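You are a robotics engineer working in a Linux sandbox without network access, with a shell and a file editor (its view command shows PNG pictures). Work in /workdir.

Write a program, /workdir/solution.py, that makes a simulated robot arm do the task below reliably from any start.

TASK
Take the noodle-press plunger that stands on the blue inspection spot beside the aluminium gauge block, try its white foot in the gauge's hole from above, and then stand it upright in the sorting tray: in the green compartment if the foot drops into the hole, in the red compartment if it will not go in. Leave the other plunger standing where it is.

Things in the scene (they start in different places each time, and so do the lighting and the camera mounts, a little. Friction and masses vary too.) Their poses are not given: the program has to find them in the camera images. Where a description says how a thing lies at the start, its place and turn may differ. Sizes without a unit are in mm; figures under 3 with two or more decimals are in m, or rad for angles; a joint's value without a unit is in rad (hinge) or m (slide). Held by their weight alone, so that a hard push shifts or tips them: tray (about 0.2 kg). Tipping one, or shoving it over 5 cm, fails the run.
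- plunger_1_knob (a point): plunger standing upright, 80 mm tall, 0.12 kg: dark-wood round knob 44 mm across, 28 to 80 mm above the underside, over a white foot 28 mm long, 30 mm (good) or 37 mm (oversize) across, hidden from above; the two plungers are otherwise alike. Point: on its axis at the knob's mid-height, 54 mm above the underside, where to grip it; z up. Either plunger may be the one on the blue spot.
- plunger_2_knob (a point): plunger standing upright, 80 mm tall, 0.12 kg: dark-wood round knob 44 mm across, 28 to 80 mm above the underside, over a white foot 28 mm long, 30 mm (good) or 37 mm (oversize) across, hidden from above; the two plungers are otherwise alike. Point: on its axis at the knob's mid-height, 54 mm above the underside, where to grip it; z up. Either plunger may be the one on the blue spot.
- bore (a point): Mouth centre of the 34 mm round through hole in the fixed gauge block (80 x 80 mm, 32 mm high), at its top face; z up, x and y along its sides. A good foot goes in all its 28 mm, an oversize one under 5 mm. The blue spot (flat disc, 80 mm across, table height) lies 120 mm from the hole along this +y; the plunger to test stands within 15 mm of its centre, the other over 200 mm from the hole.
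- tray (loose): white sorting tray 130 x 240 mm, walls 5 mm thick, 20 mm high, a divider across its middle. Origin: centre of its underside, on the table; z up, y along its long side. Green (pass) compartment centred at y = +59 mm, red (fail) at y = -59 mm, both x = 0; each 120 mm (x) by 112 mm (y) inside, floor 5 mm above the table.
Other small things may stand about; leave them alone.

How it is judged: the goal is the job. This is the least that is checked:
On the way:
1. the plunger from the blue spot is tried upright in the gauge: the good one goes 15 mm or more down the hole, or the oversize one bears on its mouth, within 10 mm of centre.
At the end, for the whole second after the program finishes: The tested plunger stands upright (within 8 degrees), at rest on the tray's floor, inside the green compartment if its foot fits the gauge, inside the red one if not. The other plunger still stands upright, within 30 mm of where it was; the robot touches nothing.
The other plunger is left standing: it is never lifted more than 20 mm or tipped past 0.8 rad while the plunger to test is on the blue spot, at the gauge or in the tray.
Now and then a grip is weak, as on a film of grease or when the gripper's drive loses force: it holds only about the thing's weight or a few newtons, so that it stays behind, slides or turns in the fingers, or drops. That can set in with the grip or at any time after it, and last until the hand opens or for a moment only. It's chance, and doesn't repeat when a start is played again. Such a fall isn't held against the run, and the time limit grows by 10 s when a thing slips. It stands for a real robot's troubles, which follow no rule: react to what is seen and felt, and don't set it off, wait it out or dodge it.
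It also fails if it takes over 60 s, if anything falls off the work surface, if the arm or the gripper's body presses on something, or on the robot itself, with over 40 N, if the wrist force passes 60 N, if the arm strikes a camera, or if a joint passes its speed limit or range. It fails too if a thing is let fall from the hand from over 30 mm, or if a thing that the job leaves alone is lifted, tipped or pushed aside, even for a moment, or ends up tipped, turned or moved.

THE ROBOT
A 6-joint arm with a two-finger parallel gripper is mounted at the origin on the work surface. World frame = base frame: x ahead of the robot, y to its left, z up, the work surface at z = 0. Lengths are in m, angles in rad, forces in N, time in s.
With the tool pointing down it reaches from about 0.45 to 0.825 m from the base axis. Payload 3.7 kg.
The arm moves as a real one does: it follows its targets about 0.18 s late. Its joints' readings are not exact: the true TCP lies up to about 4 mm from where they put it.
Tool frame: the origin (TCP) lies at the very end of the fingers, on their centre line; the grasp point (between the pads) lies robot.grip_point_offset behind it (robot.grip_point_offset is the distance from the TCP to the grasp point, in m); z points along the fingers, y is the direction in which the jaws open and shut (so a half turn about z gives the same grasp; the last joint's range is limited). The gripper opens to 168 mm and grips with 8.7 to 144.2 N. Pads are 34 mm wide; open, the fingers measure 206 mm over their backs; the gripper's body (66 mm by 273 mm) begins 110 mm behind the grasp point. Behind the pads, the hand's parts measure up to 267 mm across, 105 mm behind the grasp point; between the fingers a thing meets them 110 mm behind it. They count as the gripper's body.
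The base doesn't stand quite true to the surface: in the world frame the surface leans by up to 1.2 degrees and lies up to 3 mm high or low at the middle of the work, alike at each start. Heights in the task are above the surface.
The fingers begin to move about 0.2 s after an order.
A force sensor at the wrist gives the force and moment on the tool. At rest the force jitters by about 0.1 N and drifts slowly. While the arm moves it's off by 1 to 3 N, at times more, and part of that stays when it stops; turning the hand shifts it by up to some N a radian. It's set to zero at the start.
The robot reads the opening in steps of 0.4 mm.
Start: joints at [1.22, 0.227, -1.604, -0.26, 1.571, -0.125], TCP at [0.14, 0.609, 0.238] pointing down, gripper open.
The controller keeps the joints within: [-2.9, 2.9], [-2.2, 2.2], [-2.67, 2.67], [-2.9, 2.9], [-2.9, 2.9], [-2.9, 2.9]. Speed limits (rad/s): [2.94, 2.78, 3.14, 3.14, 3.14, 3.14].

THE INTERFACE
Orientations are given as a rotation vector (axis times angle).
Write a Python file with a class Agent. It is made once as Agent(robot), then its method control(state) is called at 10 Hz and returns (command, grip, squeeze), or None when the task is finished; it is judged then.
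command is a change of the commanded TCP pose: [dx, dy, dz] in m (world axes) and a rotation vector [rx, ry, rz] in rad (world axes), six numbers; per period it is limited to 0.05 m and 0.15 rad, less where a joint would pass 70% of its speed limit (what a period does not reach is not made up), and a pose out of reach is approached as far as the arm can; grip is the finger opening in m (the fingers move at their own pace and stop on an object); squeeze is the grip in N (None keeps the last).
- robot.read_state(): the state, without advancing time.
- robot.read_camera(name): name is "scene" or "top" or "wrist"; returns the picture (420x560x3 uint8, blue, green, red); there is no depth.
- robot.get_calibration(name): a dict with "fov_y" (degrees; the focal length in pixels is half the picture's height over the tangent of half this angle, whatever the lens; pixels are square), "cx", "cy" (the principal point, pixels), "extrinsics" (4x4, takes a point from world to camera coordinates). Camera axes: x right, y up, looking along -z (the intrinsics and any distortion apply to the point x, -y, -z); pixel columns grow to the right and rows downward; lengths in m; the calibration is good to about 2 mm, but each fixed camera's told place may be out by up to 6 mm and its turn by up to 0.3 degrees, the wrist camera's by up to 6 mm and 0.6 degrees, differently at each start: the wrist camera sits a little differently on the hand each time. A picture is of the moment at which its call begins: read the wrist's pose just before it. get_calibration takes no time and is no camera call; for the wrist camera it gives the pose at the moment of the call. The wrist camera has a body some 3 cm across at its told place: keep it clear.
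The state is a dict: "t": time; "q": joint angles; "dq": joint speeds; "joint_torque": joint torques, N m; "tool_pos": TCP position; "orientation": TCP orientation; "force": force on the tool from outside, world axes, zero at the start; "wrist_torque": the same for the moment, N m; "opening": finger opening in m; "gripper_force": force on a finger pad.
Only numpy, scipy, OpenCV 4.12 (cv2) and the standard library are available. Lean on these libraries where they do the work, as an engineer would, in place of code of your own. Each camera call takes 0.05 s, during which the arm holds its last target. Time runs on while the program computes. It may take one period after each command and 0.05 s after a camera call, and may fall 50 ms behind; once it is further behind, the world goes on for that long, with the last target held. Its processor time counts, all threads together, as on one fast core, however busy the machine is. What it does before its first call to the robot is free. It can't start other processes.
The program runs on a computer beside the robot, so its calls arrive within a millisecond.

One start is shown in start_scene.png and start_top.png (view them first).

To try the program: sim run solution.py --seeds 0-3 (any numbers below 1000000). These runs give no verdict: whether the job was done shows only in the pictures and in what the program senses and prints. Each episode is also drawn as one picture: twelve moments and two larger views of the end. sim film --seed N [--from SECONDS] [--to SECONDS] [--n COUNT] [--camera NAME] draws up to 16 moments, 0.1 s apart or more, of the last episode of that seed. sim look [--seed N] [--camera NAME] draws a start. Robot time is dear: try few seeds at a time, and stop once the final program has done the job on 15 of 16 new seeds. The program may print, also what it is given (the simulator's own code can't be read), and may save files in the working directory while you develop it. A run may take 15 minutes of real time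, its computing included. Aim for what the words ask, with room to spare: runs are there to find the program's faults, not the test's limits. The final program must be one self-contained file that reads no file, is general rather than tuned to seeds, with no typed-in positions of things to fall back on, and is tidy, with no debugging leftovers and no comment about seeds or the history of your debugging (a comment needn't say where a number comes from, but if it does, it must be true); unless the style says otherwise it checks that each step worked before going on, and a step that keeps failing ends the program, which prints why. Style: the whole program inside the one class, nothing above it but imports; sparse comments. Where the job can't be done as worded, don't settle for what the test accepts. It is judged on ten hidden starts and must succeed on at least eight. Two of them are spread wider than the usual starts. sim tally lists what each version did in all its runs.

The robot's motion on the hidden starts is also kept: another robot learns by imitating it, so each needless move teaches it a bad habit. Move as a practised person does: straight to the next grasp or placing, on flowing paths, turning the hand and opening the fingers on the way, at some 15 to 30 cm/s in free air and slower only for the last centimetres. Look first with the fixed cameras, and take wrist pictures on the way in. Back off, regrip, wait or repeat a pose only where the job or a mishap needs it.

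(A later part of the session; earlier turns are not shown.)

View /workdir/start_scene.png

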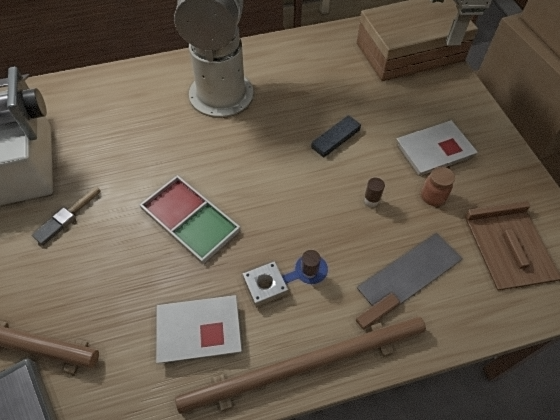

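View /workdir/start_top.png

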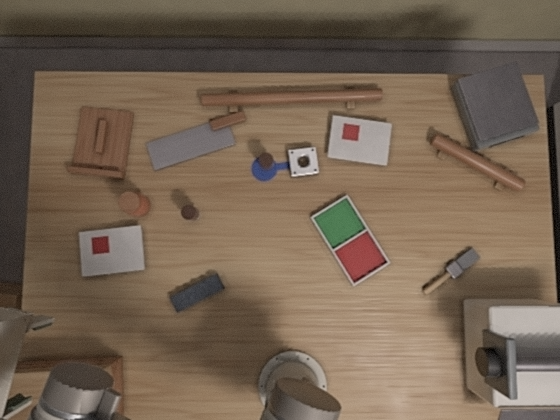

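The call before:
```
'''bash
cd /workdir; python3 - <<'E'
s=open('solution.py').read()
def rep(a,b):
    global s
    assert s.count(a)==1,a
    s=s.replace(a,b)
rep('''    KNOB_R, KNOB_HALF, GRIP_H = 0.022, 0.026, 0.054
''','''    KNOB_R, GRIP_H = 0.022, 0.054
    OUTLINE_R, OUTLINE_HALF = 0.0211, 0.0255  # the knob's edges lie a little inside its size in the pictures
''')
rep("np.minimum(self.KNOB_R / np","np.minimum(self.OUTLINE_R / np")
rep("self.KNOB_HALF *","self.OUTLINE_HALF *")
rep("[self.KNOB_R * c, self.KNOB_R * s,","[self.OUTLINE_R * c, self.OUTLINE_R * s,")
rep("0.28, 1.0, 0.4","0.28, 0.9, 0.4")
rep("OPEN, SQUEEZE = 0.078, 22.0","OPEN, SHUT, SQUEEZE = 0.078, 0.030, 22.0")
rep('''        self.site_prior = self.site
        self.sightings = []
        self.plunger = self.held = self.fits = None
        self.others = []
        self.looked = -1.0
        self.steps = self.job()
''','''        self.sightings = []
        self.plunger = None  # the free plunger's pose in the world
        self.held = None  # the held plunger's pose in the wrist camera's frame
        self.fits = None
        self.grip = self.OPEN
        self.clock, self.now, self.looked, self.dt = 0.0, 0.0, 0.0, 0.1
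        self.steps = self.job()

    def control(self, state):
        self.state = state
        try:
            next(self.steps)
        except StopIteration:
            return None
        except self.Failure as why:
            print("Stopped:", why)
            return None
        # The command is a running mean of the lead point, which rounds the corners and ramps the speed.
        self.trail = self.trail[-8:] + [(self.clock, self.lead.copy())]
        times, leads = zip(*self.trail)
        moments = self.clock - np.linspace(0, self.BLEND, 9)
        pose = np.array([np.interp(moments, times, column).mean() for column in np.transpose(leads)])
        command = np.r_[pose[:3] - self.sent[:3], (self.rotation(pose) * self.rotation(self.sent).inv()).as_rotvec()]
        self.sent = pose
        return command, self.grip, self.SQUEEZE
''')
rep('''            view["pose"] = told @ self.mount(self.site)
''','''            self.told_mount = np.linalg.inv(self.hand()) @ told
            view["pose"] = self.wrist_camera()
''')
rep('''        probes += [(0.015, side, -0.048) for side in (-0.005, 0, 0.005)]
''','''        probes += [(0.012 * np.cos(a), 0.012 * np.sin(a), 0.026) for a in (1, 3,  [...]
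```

View /workdir/dev/v0.png

```text
0 , ] 0.84 0.81 0.36 0.34 0.34 0.27
1 , ] 0.87 0.74 0.31 0.31 0.30 0.24
2 , ] 0.74 0.69 0.36 0.29 0.29 0.23
3 , ] 0.90 0.64 0.33 0.31 0.27 0.22
4 , ] 0.71 0.70 0.31 0.27 0.27 0.23
5 , ] 0.74 0.54 0.39 0.39 0.37 0.22
6 , ] 0.88 0.62 0.29 0.28 0.28 0.22
7 , ] 0.79 0.69 0.32 0.23 0.19 0.26
8 , ] 0.77 0.66 0.28 0.27 0.27 0.24
9 , ] 0.83 0.80 0.40 0.40 0.38 0.24
10 , ] 0.74 0.70 0.36 0.34 0.29 0.23
11 , ] 0.74 0.71 0.48 0.34 0.31 0.23
12 , ] 0.77 0.75 0.32 0.30 0.30 0.22
13 , ] 0.78 0.77 0.37 0.36 0.31 0.22
14 , ] 0.74 0.68 0.40 0.24 0.21 0.22
15 , ] 0.85 0.80 0.29 0.28 0.26 0.22
16 , ] 0.91 0.90 0.40 0.31 0.28 0.23
17 , ] 0.84 0.75 0.54 0.40 0.37 0.23
18 , ] 0.84 0.67 0.25 0.25 0.24 0.24
19 , ] 0.85 0.82 0.38 0.31 0.29 0.24
20 , ] 0.76 0.67 0.45 0.32 0.32 0.25
21 , ] 0.81 0.76 0.38 0.30 0.28 0.24
22 , ] 0.71 0.59 0.33 0.25 0.24 0.25
23 , ] 0.78 0.68 0.24 0.20 0.20 0.24
24 , ] 0.82 0.81 0.37 0.34 0.29 0.22
25 , ] 0.90 0.79 0.27 0.25 0.25 0.23
26 , ] 0.74 0.65 0.38 0.32 0.30 0.24
27 , ] 0.78 0.66 0.31 0.23 0.21 0.23
28 , ] 0.67 0.66 0.26 0.20 0.19 0.23
29 , ] 0.89 0.81 0.30 0.30 0.29 0.23
30 , ] 0.84 0.81 0.30 0.30 0.27 0.24
31 , ] 0.79 0.75 0.31 0.26 0.25 0.21
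32 , ] 0.73 0.64 0.39 0.33 0.32 0.21
33 , ] 0.76 0.50 0.38 0.35 0.31 0.21
34 , ] 0.76 0.68 0.25 0.23 0.23 0.21
35 , ] 0.71 0.63 0.33 0.31 0.28 0.23
36 , ] 0.86 0.84 0.32 0.29 0.23 0.22
37 , ] 0.69 0.66 0.29 0.28 0.27 0.25
38 , ] 0.78 0.70 0.30 0.27 0.24 0.25
39 , ] 0.79 0.76 0.25 0.24 0.18 0.21
seed 1: ran (14.18 s, 0.08 s of it while the program computed)
  peaks (forces smoothed over 0.04 s; joint_speed as a share of its limit): {'wrist_N': 27.7, 'joint_speed': 0.18}
  printed:
    The foot fits: the plunger stands in the green compartment.
    215988_10878 depth 21.8 off [0.1 0.5] Fmax [1.7 0.8 1.5] slope [-5. 19.] mount [ 4. -1. -1.  4.  3.  8.]
    set down at 4.9 slid 0.0 cpu 0.05
seed 1 drawn, picture: /workdir/pics/film_5_1.png
1 run
0.00 pick [143.0 605.4 237.1] [1.34, 0.0] [139.8 608.7 238.0] F [0.0 0.0 0.0] 168 0 0 0.0 0 0.28
0.28 pick [155.8 592.3 233.6] [1.32, 0.0] [139.8 608.7 238.1] F [-0.2  0.5  0.4] 168 0 0 0.0 0 0.00
0.38 pick [169.6 578.1 229.9] [1.29, 0.0] [141.5 606.9 237.5] F [-2.0  1.3  0.5] 168 0 0 0.0 0 0.00
0.48 pick [187.8 559.5 225.0] [1.26, 0.0] [148.8 599.0 234.7] F [-0.8  2.5  0.3] 158 0 0 0.0 0 0.00
0.58 pick [207.0 539.8 219.8] [1.23, 0.0] [161.3 586.7 231.9] F [-0.5  3.2  0.7] 144 0 0 0.0 0 0.00
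0.68 pick [226.2 520.1 214.6] [1.19, 0.0] [177.1 571.1 228.4] F [-0.8  1.5 -1.0] 128 0 0 0.0 0 0.00
0.78 pick [245.4 500.4 209.4] [1.16, 0.0] [195.2 552.9 223.9] F [-0.3  0.6 -1.1] 113 0 0 0.0 0 0.00
0.88 pick [264.6 480.7 204.2] [1.12, 0.0] [214.3 533.7 219.1] F [-0.8  0.3 -0.0] 97 0 0 0.0 0 0.00
0.98 pick [283.8 461.0 199.0] [1.09, 0.0] [233.5 514.1 214.1] F [ 0.4 -0.3  0.0] 82 0 0 0.0 0 0.00
1.08 pick [303.1 441.3 193.8] [1.05, 0.0] [252.7 494.5 209.0] F [-1.6  0.4  0.8] 79 0 0 0.0 0 0.00
1.18 pick [322.3 421.6 188.6] [1.02, 0.0] [271.9 474.8 203.8] F [-1.9 -0.2 -0.8] 78 0 0 0.0 0 0.00
1.28 pick [341.5 401.9 183.4] [0.99, 0.0] [291.1 455.1 198.6] F [0.1 0.8 0.6] 78 0 0 0.0 0 0.00
1.38 pick [360.7 382.2 178.2] [0.95, 0.0] [310.2 435.5 193.4] F [1.0 0.9 0.9] 78 0 0 0.0 0 0.00
1.48 pick [379.9 362.5 173.0] [0.92, 0.0] [329.4 415.8 188.2] F [0.2 0.6 0.9] 78 0 0 0.0 0 0.00
1.58 pick [399.1 342.8 167.8] [0.88, 0.0] [348.6 396.1 183.1] F [-1.0  1.5 -1.7] 78 0 0 0.0 0 0.00
1.68 pick [418.3 323.1 162.6] [0.85, 0.0] [367.9 376.5 178.6] F [-1.3  0.1  0.1] 78 0 0 0.0 0 0.00
1.78 pick/move [437.5 303.5 157.4] [0.81, 0.0] [387.2 356.9 173.6] F [-1.8  0.8  0.9] 78 0 0 0.0 0 0.00
1.88 pick/move [466.1 273.7 149.6] [0.76, 0.0] [406.3 337.2 168.4] F [-1.4  1.1  1.8] 78 0 1 0.0 0 0.05
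2.03 pick/move [484.9 253.6 144.4] [0.73, 0.0] [431.7 309.8 160.4] F [-1.9  1.4 -0.4] 78 0 1 0.0 0 0.00
2.13 pick/move [503.5 233.3 139.2] [0.69, 0.0] [450.3 290.8 155.5] F [-3.1  2.9 -0.1] 78 0 1 0.0 0 0.00
2.23 pick/move [531.2 202.8 131.3] [0.64, 0.0] [471.1 268.7 149.6] F [ 2.1  0.3 -0.9] 78 0 2 0.0 3 0.05
2.38 pick/move [549.9 182.6 126.0] [0.61, 0.0] [496.7 239.6 141.3] F [-1.8  1.2 -0.1] 78 0 2 0.0 3 0.00
2.48 pick/move [566.5 164.6 121.3] [0.58, 0.0] [515.9 220.5 137.5] F [-0.3  1.0  0.2] 78 0 2 0.0 3 0.00
2.58 pick/move [584.4 145.7 112.5] [0.55, 0.0] [536.2 198.1 131.7] F [ 0.2  0.8 -0.3] 78 0 3 0.0 7 0.04
2.73 pick/move [591.1 138.7 105.1] [0.54, 0.0] [559.5 170.7 122.9] F [-1.7 -1.2  0.3] 78 0 3 0.0 7 0.00
2.83 pick/move [593.6 136.2  96.5] [0.53, 0.0] [573.4 157.0 118.6] F [-0.1 -0.5  1.6] 78 0 3 0.0 7 0.00
2.93 pick/move [594.0 136.2  80.5] [0.53, 0.0] [584.2 145.4 111.3] F [-0.6 -1.4  1.5] 78 0 4 0.0 10 0.04
3.08 pick/move [594.0 136.4  69.5] [0.53, 0.0] [591.0 137.8  98.9] F [-1.9 -1.1 -1.1] 78 0 4 0.0 10 0.00
3.18 pick/move [594.0 136.6  59.4] [0.53, 0.0] [594.7 137.7  91.5] F [-0.5 -0.2  1.4] 78 0 4 0.0 10 0.00
3.28 pick/move [594.1 136.8  48.6] [0.53, 0.0] [594.9 137.7  79.7] F [-0.6  0.4 -0.6] 78 0 5 0.0 13 0.04
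3.43 pick/move [594.2 136.8  44.5] [0.53, 0.0] [593.9 137.6  63.8] F [-1.1 -0.2 -0.3] 78 0 5 0.0 13 0.00
3.53 pick/move [594.3 136.8  42.8] [0.53, 0.0] [594.8 137.7  56.6] F [-2.2  0.2 -0.2] 78 0 5 0.0 13 0.00
3.63 pick/move [594.5 136.8  42.7] [0.53, 0.0] [594.3 137.6  49.3] F [-0.9 -0.2 -1.7] 78 0 6 0.0 16 0.04
3.78 pick/wait [594.5 136.8  42.8] [0.53, 0.0] [594.1 137.4  44.2] F [-1.2  0.5 -0.8] 78 0 6 0.0 16 0.00
3.88 pick/wait [594.6 136.8  42.9] [0.53, 0.0] [594.7 137.3  44.1] F [-1.1  0.2 -0.1] 78 0 6 0.0 16 0.00
3.98 pick/wait [594.6 136.8  42.9] [0.53, 0.0] [594.9 137.3  44.2] F [-1.2  0.4  0.2] 78 0 6 0.0 16 0.00
4.08 pick/wait [594.7 136.8  43.0] [0.53, 0.0] [594.8 137.2  44.0] F [-1.3  0.3 -0.0] 68 0 6 0.0 16 0.00
4.18 pick/wait [594.7 136.8  43.0] [0.53, 0.0] [594.7 137.2  43.7] F [-1.1  0.1 -0.1] 53 0 6 0.0 16 0.00
4.28 try_in_gauge/carry/lift/move [594.7 136.8  45.3] [0.53, 0.0] [594.7 137.2  43.5] F [-1.6  0.5  1.6] 43 22 [-58.0  98.6 -30.2] 0.0 16 0.04
4.43 try_in_gauge/carry/lift/move [594.7 136.8  54.6] [0.53, 0.0] [594.7 137.2  43.5] F [-1.6  0.6  1.8] 43 22 [-58.0  98.6 -30.2] 0.0 16 0.00
4.53 try_in_gauge/carry/lift/move [594.7 136.8  64.7] [0.53, 0.0] [593.9 137.1  43.7] F [-0.8  0.1 -2.4] 43 22 [-58.9  98.5 -30.0] 0.0 16 0.00
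4.63 try_in_gauge/carry/lift/move [594.7 136.8  75.8] [0.53, 0.0] [593.0 137.0  48.0] F [-0.2 -0.0 -2.9] 43 22 [-60.0  98.4 -25.7] 0.0 16 0.00
4.73 try_in_gauge/carry/lift/move [594.7 136.8  84.6] [0.53, 0.0] [594.2 137.1  58.3] F [-0.5  0.0 -0.8] 43 22 [-58.6  98.6 -15.4] 0.0 16 0.00
4.83 try_in_gauge/carry [596.4 133.9  90.2] [0.53, 0.0] [595.3 137.2  70.1] F [-1.0  0.0 -0.5] 43 22 [-57.3  98.7  -3.6] 0.0 19 0.03
4.98 try_in_gauge/carry [603.2 122.4  92.7] [0.53, 0.0] [596.3 137.2  83.8] F [-1.7 -0.6  0.8] 43 22 [-56.3  98.7  10.1] 0.0 19 0.00
5.08 try_in_gauge/carry [610.5 110.0  92.6] [0.53, 0.0] [596.5 135.5  87.9] F [-2.7  2.0 -1.2] 43 22 [-56.2  96.9  14.2] 0.0 19 0.00
5.18 try_in_gauge/carry [625.2  85.1  92.3] [0.54, 0.0] [600.3 129.0  91.2] F [-1.9  1.3 -0.2] 43 22 [-52.4  90.3  17.3] 0.0 22 0.03
5.33 try_in_gauge/carry [634.9  68.8  92.2] [0.54, 0.0] [609.5 113.1  93.4] F [-2.9  0.8 -1.2] 43 22 [-43.1  74.5  19.5] 0.0 22 0.00
5.43 try_in_gauge/move [642.7  55.6  91.5] [0.54, 0.0] [618.2  98.5  93.2] F [-1.3  0.6 -2.3] 43 22 [-34.5  59.9  19.4] 0.0 22 0.00
5.53 try_in_gauge/move [650.2  43.0  89.4] [0.54, 0.0] [628.7  80.4  92.5] F [ 0.1 -0.6 -0.5] 43 22 [-23.9  41.7  18.5] 0.0 23 0.03
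5.68 try_in_gauge/move [652.3  39.3  87.6] [0.54, 0.0] [639.8  59.6  90.8] F [-1.0 -0.4 -2.1] 43 22 [-12.9  21.0  16.8] 0.0 23 0.00
5.78 try_in_gauge/move [652.6  38.6  85.9] [0.54, 0.0] [645.7  50.8  90.6] F [-0.5 -0.3 -1.4] 43 22 [-6.9 12.1 16.6] 0.0 23 0.00
5.88 try_in_gauge/feel_down [652.6  38.6  83.3] [0.54, 0.0] [650.0  44.0  89.2] F [-0.6 -0.7 -1.0] 43 22 [-2.3  5.3 14.8] 0.0 25 0.04
6.03 try_in_gauge/feel_down [652.6  38.6  81.5] [0.54, 0.0] [651.4  40.3  86.1] F [-1.3 -0.8 -0.9] 43 22 [-1.0  1.6 11.7] 0.0 25 0.00
6.13 try_in_gauge/feel_down [652.5  38.6  79.6] [0.54, 0.0] [652.4  40.0  85.3] F [-1.0  0.3 -1.2] 43 22 [ 0.1  1.3 10.9] 0.0 25 0.00
6.23 try_in_gauge/feel_down [652.5  38.6  76.5] [0.54, 0.0] [653.2  39.9  84.2] F [-1.4  0.6 -1.1] 43 22 [1.1 1.2 9.7] 0.0 27 0.03
6.38 try_in_gauge/feel_down [652.5  38.6  74.8] [0.54, 0.0] [653.1  39.5  81.3] F [-1.7 -0.0 -1.3] 43 22 [1.0 0.8 6.9] 0.0 27 0.00
6.48 try_in_gauge/feel_down [652.5  38.7  73.5] [0.54, 0.0] [653.0  39.3  79.2] F [-0.7 -0.3 -1.5] 43 22 [0.9 0.6 4.7] 0.0 27 0.00
6.58 try_in_gauge/feel_down [652.4  38.7  71.7] [0.54, 0.0] [652.7  39.2  76.8] F [-1.2  0.1 -1.0] 43 22 [0.6 0.5 2.3] 0.0 29 0.03
6.73 try_in_gauge/feel_down [652.4  38.7  70.5] [0.54, 0.0] [652.5  39.1  74.4] F [-1.3 -0.4 -0.9] 43 22 [ 0.4  0.5 -0.1] 0.0 29 0.00
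6.83 try_in_gauge/feel_down [652.4  38.7  69.3] [0.54, 0.0] [652.7  39.1  73.4] F [-1.2  0.3 -1.4] 43 22 [ 0.6  0.4 -1.1] 0.0 29 0.00
6.93 try_in_gauge/feel_down [652.4  38.7  67.5] [0.54, 0.0] [652.7  39.1  72.1] F [-1.3  0.2 -1.1] 43 22 [ 0.6  0.4 -2.4] 0.0 31 0.04
7.08 try_in_gauge/feel_down [652.4  38.7  66.3] [0.54, 0.0] [652.5  39.1  70.2] F [-1.1 -0.3 -0.9] 43 22 [ 0.4  0.4 -4.3] 0.0 31 0.00
7.18 try_in_gauge/feel_down [652.3  38.7  64.7] [0.54, 0.0] [652.6  39.1  69.1] F [-1.6 -0.1 -1.3] 43 22 [ 0.6  0.4 -5.3] 0.0 31 0.00
7.28 try_in_gauge/feel_down [652.3  38.7  61.4] [0.54, 0.0] [652.6  39.1  67.7] F [-1.1 -0.6 -1.2] 43 22 [ 0.5  0.4 -6.7] 0.0 33 0.04
7.43 try_in_gauge/feel_down [652.2  38.7  58.5] [0.54, 0.0] [652.5  39.1  65.6] F [-1.3 -0.1 -0.8] 43 22 [ 0.4  0.4 -8.8] 0.0 33 0.00
7.53 try_in_gauge/feel_down [652.2  38.7  55.5] [0.54, 0.0] [652.7  39.1  63.9] F [-1.4 -0.2 -0.9] 43 22 [  0.6   0.4 -10.5] 0.0 33 0.00
7.63 try_in_gauge/feel_down [652.1  38.7  52.2] [0.54, 0.0] [652.5  39.1  61.0] F [-1.0 -0.2 -1.1] 43 22 [  0.5   0.4 -13.4] 0.0 35 0.03
7.78 try_in_gauge/feel_down [652.1  38.7  50.9] [0.54, 0.0] [652.1  39.1  56.6] F [-1.2 -0.6 -0.8] 43 22 [ -0.0   0.5 -17.8] 0.0 35 0.00
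7.88 try_in_gauge/feel_down [652.1  38.6  50.5] [0.54, 0.0] [652.3  39.1  54.5] F [-0.8 -0.1 -1.2] 43 22 [  0.2   0.4 -19.8] 0.0 35 0.00
7.98 try_in_gauge/feel_down [652.1  38.6  50.4] [0.54, 0.0] [652.1  39.1  52.5] F [-0.9 -0.4 -0.7] 43 22 [  0.1   0.5 -21.8] 0.0 37 0.04
8.13 stand_at/carry/lift/move [652.1  38.6  51.7] [0.54, 0.0] [652.1  39.1  51.2] F [-0.9  0.1 -1.0] 43 22 [  0.1   0.5 -23.2] 0.0 39 0.03
8.28 stand_at/carry/lift/move [652.0  38.6  57.0] [0.54, 0.0] [652.3  39.1  51.2] F [-1.2  0.2 -0.9] 43 22 [  0.3   0.5 -23.1] 0.0 39 0.00
8.38 stand_at/carry/lift/move [652.0  38.6  62.8] [0.54, 0.0] [652.0  39.1  51.2] F [-0.9  0.1 -0.7] 43 22 [ -0.0   0.5 -23.1] 0.0 39 0.00
8.48 stand_at/carry/lift/move [652.0  38.6  70.4] [0.54, 0.0] [650.7  39.1  52.9] F [-1.1  0.3 -2.7] 43 22 [ -1.5   0.5 -21.5] 0.0 39 0.00
8.58 stand_at/carry/lift/move [652.0  38.6  77.9] [0.54, 0.0] [651.2  39.1  58.7] F [-1.1  0.5 -2.1] 43 22 [ -0.9   0.5 -15.7] 0.0 39 0.00
8.68 stand_at/carry/lift/move [652.0  38.6  83.9] [0.54, 0.0] [652.0  39.0  66.3] F [-0.9 -0.0 -1.9] 43 22 [-0.0  0.4 -8.0] 0.0 39 0.00
8.78 stand_at/carry [649.8  34.5  88.1] [0.54, 0.0] [652.5  39.0  74.1] F [-0.6  0.1 -1.4] 43 22 [ 0.5  0.4 -0.3] 0.0 39 0.03
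8.93 stand_at/carry [640.9  18.1  91.0] [0.54, 0.0] [652.8  38.8  83.3] F [-1.1  0.5 -1.2] 43 22 [0.9 0.2 8.9] 0.0 39 0.00
9.03 stand_at/carry [631.2   0.4  91.1] [0.54, 0.0] [651.4  36.5  86.6] F [ 0.4  1.6 -1.3] 43 22 [-0.6 -2.1 12.2] 0.0 39 0.00
9.13 stand_at/carry [611.8 -35.1  90.7] [0.54, 0.0] [645.4  27.1  88.7] F [-0.6  2.0 -0.6] 43 22 [ -6.6 -11.5  14.4] 0.0 39 0.03
9.28 stand_at/carry [598.4 -59.7  90.4] [0.54, 0.0] [634.0   4.4  91.8] F [1.0 2.4 0.6] 43 22 [-18.0 -34.2  17.5] 0.0 39 0.00
9.38 stand_at/carry [585.0 -84.3  90.1] [0.54, 0.0] [622.3 -16.8  91.3] F [-2.2  1.1 -1.6] 43 22 [-29.8 -55.4  16.9] 0.0 39 0.00
9.48 stand_at/carry [ 565.2 -120.5   89.6] [0.54, 0.0] [608.0 -43.1  91.1] F [-1.6  0.3 -2.1] 43 22 [-44.1 -81.7  16.8] 0.0 39 0.03
9.63 stand_at/set_down/move [ 554.3 -140.4   87.9] [0.54, 0.0] [589.9 -77.9  91.9] F [-1.5  0.4 -0.6] 43 22 [ -62.0 -116.6   17.6] 0.0 39 0.00
9.73 stand_at/set_down/move [ 546.5 -154.9   84.2] [0.54, 0.0] [ 576.8 -101.2   90.9] F [-0.2  0.1 -1.0] 43 22 [ -75.3 -139.8   16.6] 0.0 39 0.00
9.83 stand_at/set_down/move [ 540.2 -166.4   75.1] [0.54, 0.0] [ 563.4 -125.8   90.1] F [-1.4 -2.1 -0.2] 43 22 [ -88.6 -164.4   15.8] 0.0 39 0.03
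9.98 stand_at/set_down/move [ 539.5 -167.6   67.5] [0.54, 0.0] [ 550.2 -150.7   87.0] F [-1.5 -0.8 -1.4] 43 22 [-101.8 -189.4   12.7] 0.0 39 0.00
10.08 stand_at/set_down/move [ 539.5 -167.6   61.2] [0.54, 0.0] [ 545.6 -159.7   82.2] F [-0.1 -1.1  0.0] 43 22 [-106.3 -198.4    7.9] 0.0 39 0.00
10.18 stand_at/set_down/move [ 539.5 -167.6   55.6] [0.54, 0.0] [ 541.8 -164.5   73.8] F [-1.3 -0.3 -0.0] 43 22 [-110.2 -203.1   -0.6] 0.0 39 0.03
10.33 stand_at/set_down/feel_down [ 539.5 -167.6   54.0] [0.54, 0.0] [ 539.3 -165.7   62.6] F [-1.0 -0.5 -2.2] 43 22 [-112.8 -204.3  -11.8] 0.0 39 0.00
10.43 stand_at/set_down/feel_down [ 539.5 -167.6   53.3] [0.54, 0.0] [ 539.8 -166.1   58.9] F [-0.9  0.1 -0.4] 43 22 [-112.3 -204.7  -15.5] 0.0 39 0.00
10.53 stand_at/set_down/feel_down [ 539.5 -167.6   51.9] [0.54, 0.0] [ 539.7 -166.3   56.0] F [-1.1  0.0 -1.9] 43 22 [-112.4 -204.9  -18.3] 0.0 39 0.03
10.68 stand_at/set_down/feel_down [ 539.5 -167.6   50.6] [0.54, 0.0] [ 539.8 -166.9   54.4] F [-1.2 -0.4 -1.2] 43 22 [-112.2 -205.5  -20.0] 0.0 39 0.00
10.78 stand_at/set_down/feel_down [ 539.5 -167.6   49.2] [0.54, 0.0] [ 540.1 -167.2   53.8] F [-0.8  0.3 -1.0] 43 22 [-111.9 -205.8  -20.5] 0.0 39 0.00
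10.88 stand_at/set_down/feel_down [ 539.5 -167.6   47.1] [0.54, 0.0] [ 540.0 -167.2   52.5] F [-0.6 -0.2 -1.0] 43 22 [-112.0 -205.9  -21.8] 0.0 39 0.03
11.03 stand_at/set_down/feel_down [ 539.5 -167.6   45.7] [0.54, 0.0] [ 539.7 -167.2   50.2] F [-1.1  0.1 -1.0] 43 22 [-112.4 -205.8  -24.2] 0.0 39 0.00
11.13 stand_at/set_down/feel_down [ 539.5 -167.6   44.3] [0.54, 0.0] [ 539.8 -167.2   48.9] F [-1.0  0.1 -1.2] 43 22 [-112.2 -205.8  -25.4] 0.0 39 0.00
11.23 stand_at/set_down/feel_down [ 539.5 -167.6   42.2] [0.54, 0.0] [ 539.7 -167.2   47.3] F [-1.3 -0.2 -1.0] 43 22 [-112.3 -205.8  -27.1] 0.0 39 0.02
11.38 stand_at/set_down/feel_down [ 539.5 -167.6   40.8] [0.54, 0.0] [ 539.6 -167.1   45.1] F [-0.7  0.0 -0.9] 43 22 [-112.5 -205.7  -29.2] 0.0 39 0.00
11.48 stand_at/set_down/feel_down [ 539.5 -167.6   39.4] [0.54, 0.0] [ 539.8 -167.2   44.0] F [-0.8 -0.3 -0.9] 43 22 [-112.2 -205.9  -30.4] 0.0 39 0.00
11.58 stand_at/set_down/wait [ 539.5 -167.6   43.2] [0.54, 0.0] [ 540.5 -167.5   43.2] F [-4.6  1.8 17.5] 43 22 0 0.0 39 0.03
11.73 stand_at/set_down/wait [ 539.5 -167.6   43.2] [0.54, 0.0] [ 541.7 -168.0   43.0] F [-7.1  2.5 28.3] 43 22 0 0.0 39 0.00
11.83 stand_at/set_down/wait [ 539.5 -167.6   43.2] [0.54, 0.0] [ 541.1 -167.9   43.1] F [-0.1 -2.9  8.0] 43 22 0 0.0 39 0.00
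11.93 stand_at/set_down/wait [ 539.5 -167.6   43.2] [0.54, 0.0] [ 539.9 -167.3   42.9] F [-0.8 -0.2  0.2] 53 0 0 0.0 39 0.00
12.03 stand_at/move [ 539.5 -167.6   45.9] [0.54, 0.0] [ 539.6 -167.2   43.0] F [-0.7 -0.4  0.1] 68 0 0 0.0 39 0.00
12.13 stand_at/move [ 539.5 -167.6   52.1] [0.54, 0.0] [ 539.4 -167.1   43.2] F [-0.9 -0.4 -0.3] 77 0 0 0.0 39 0.00
12.23 stand_at/move [ 539.5 -167.6   61.9] [0.54, 0.0] [ 538.6 -166.8   44.1] F [-1.5  0.5 -0.5] 78 0 0 0.0 39 0.00
12.33 stand_at/move [ 539.5 -167.6   75.2] [0.54, 0.0] [ 538.2 -166.6   47.9] F [-0.5 -0.8 -1.2] 78 0 0 0.0 39 0.00
12.43 stand_at/move [ 539.5 -167.6   89.5] [0.54, 0.0] [ 538.8 -166.8   56.1] F [-1.2 -1.0 -0.4] 78 0 0 0.0 39 0.00
12.53 stand_at/move [ 539.5 -167.6  100.6] [0.54, 0.0] [ 539.3 -167.1   67.7] F [-1.3 -0.4  0.0] 78 0 0 0.0 39 0.00
12.63 stand_at/move [ 539.5 -167.6  108.2] [0.54, 0.0] [ 539.9 -167.3   81.2] F [-1.3 -0.1  1.2] 78 0 0 0.0 39 0.00
12.73 stand_at/move [ 539.5 -167.6  112.2] [0.54, 0.0] [ 540.5 -167.6   94.4] F [-1.3 -0.8  1.9] 78 0 0 0.0 39 0.00
12.83  [ 539.5 -167.6  112.2] [0.54, 0.0] [ 540.8 -167.8  104.6] F [-0.4 -0.2  1.2] 78 0 1 0.0 39 0.04
```

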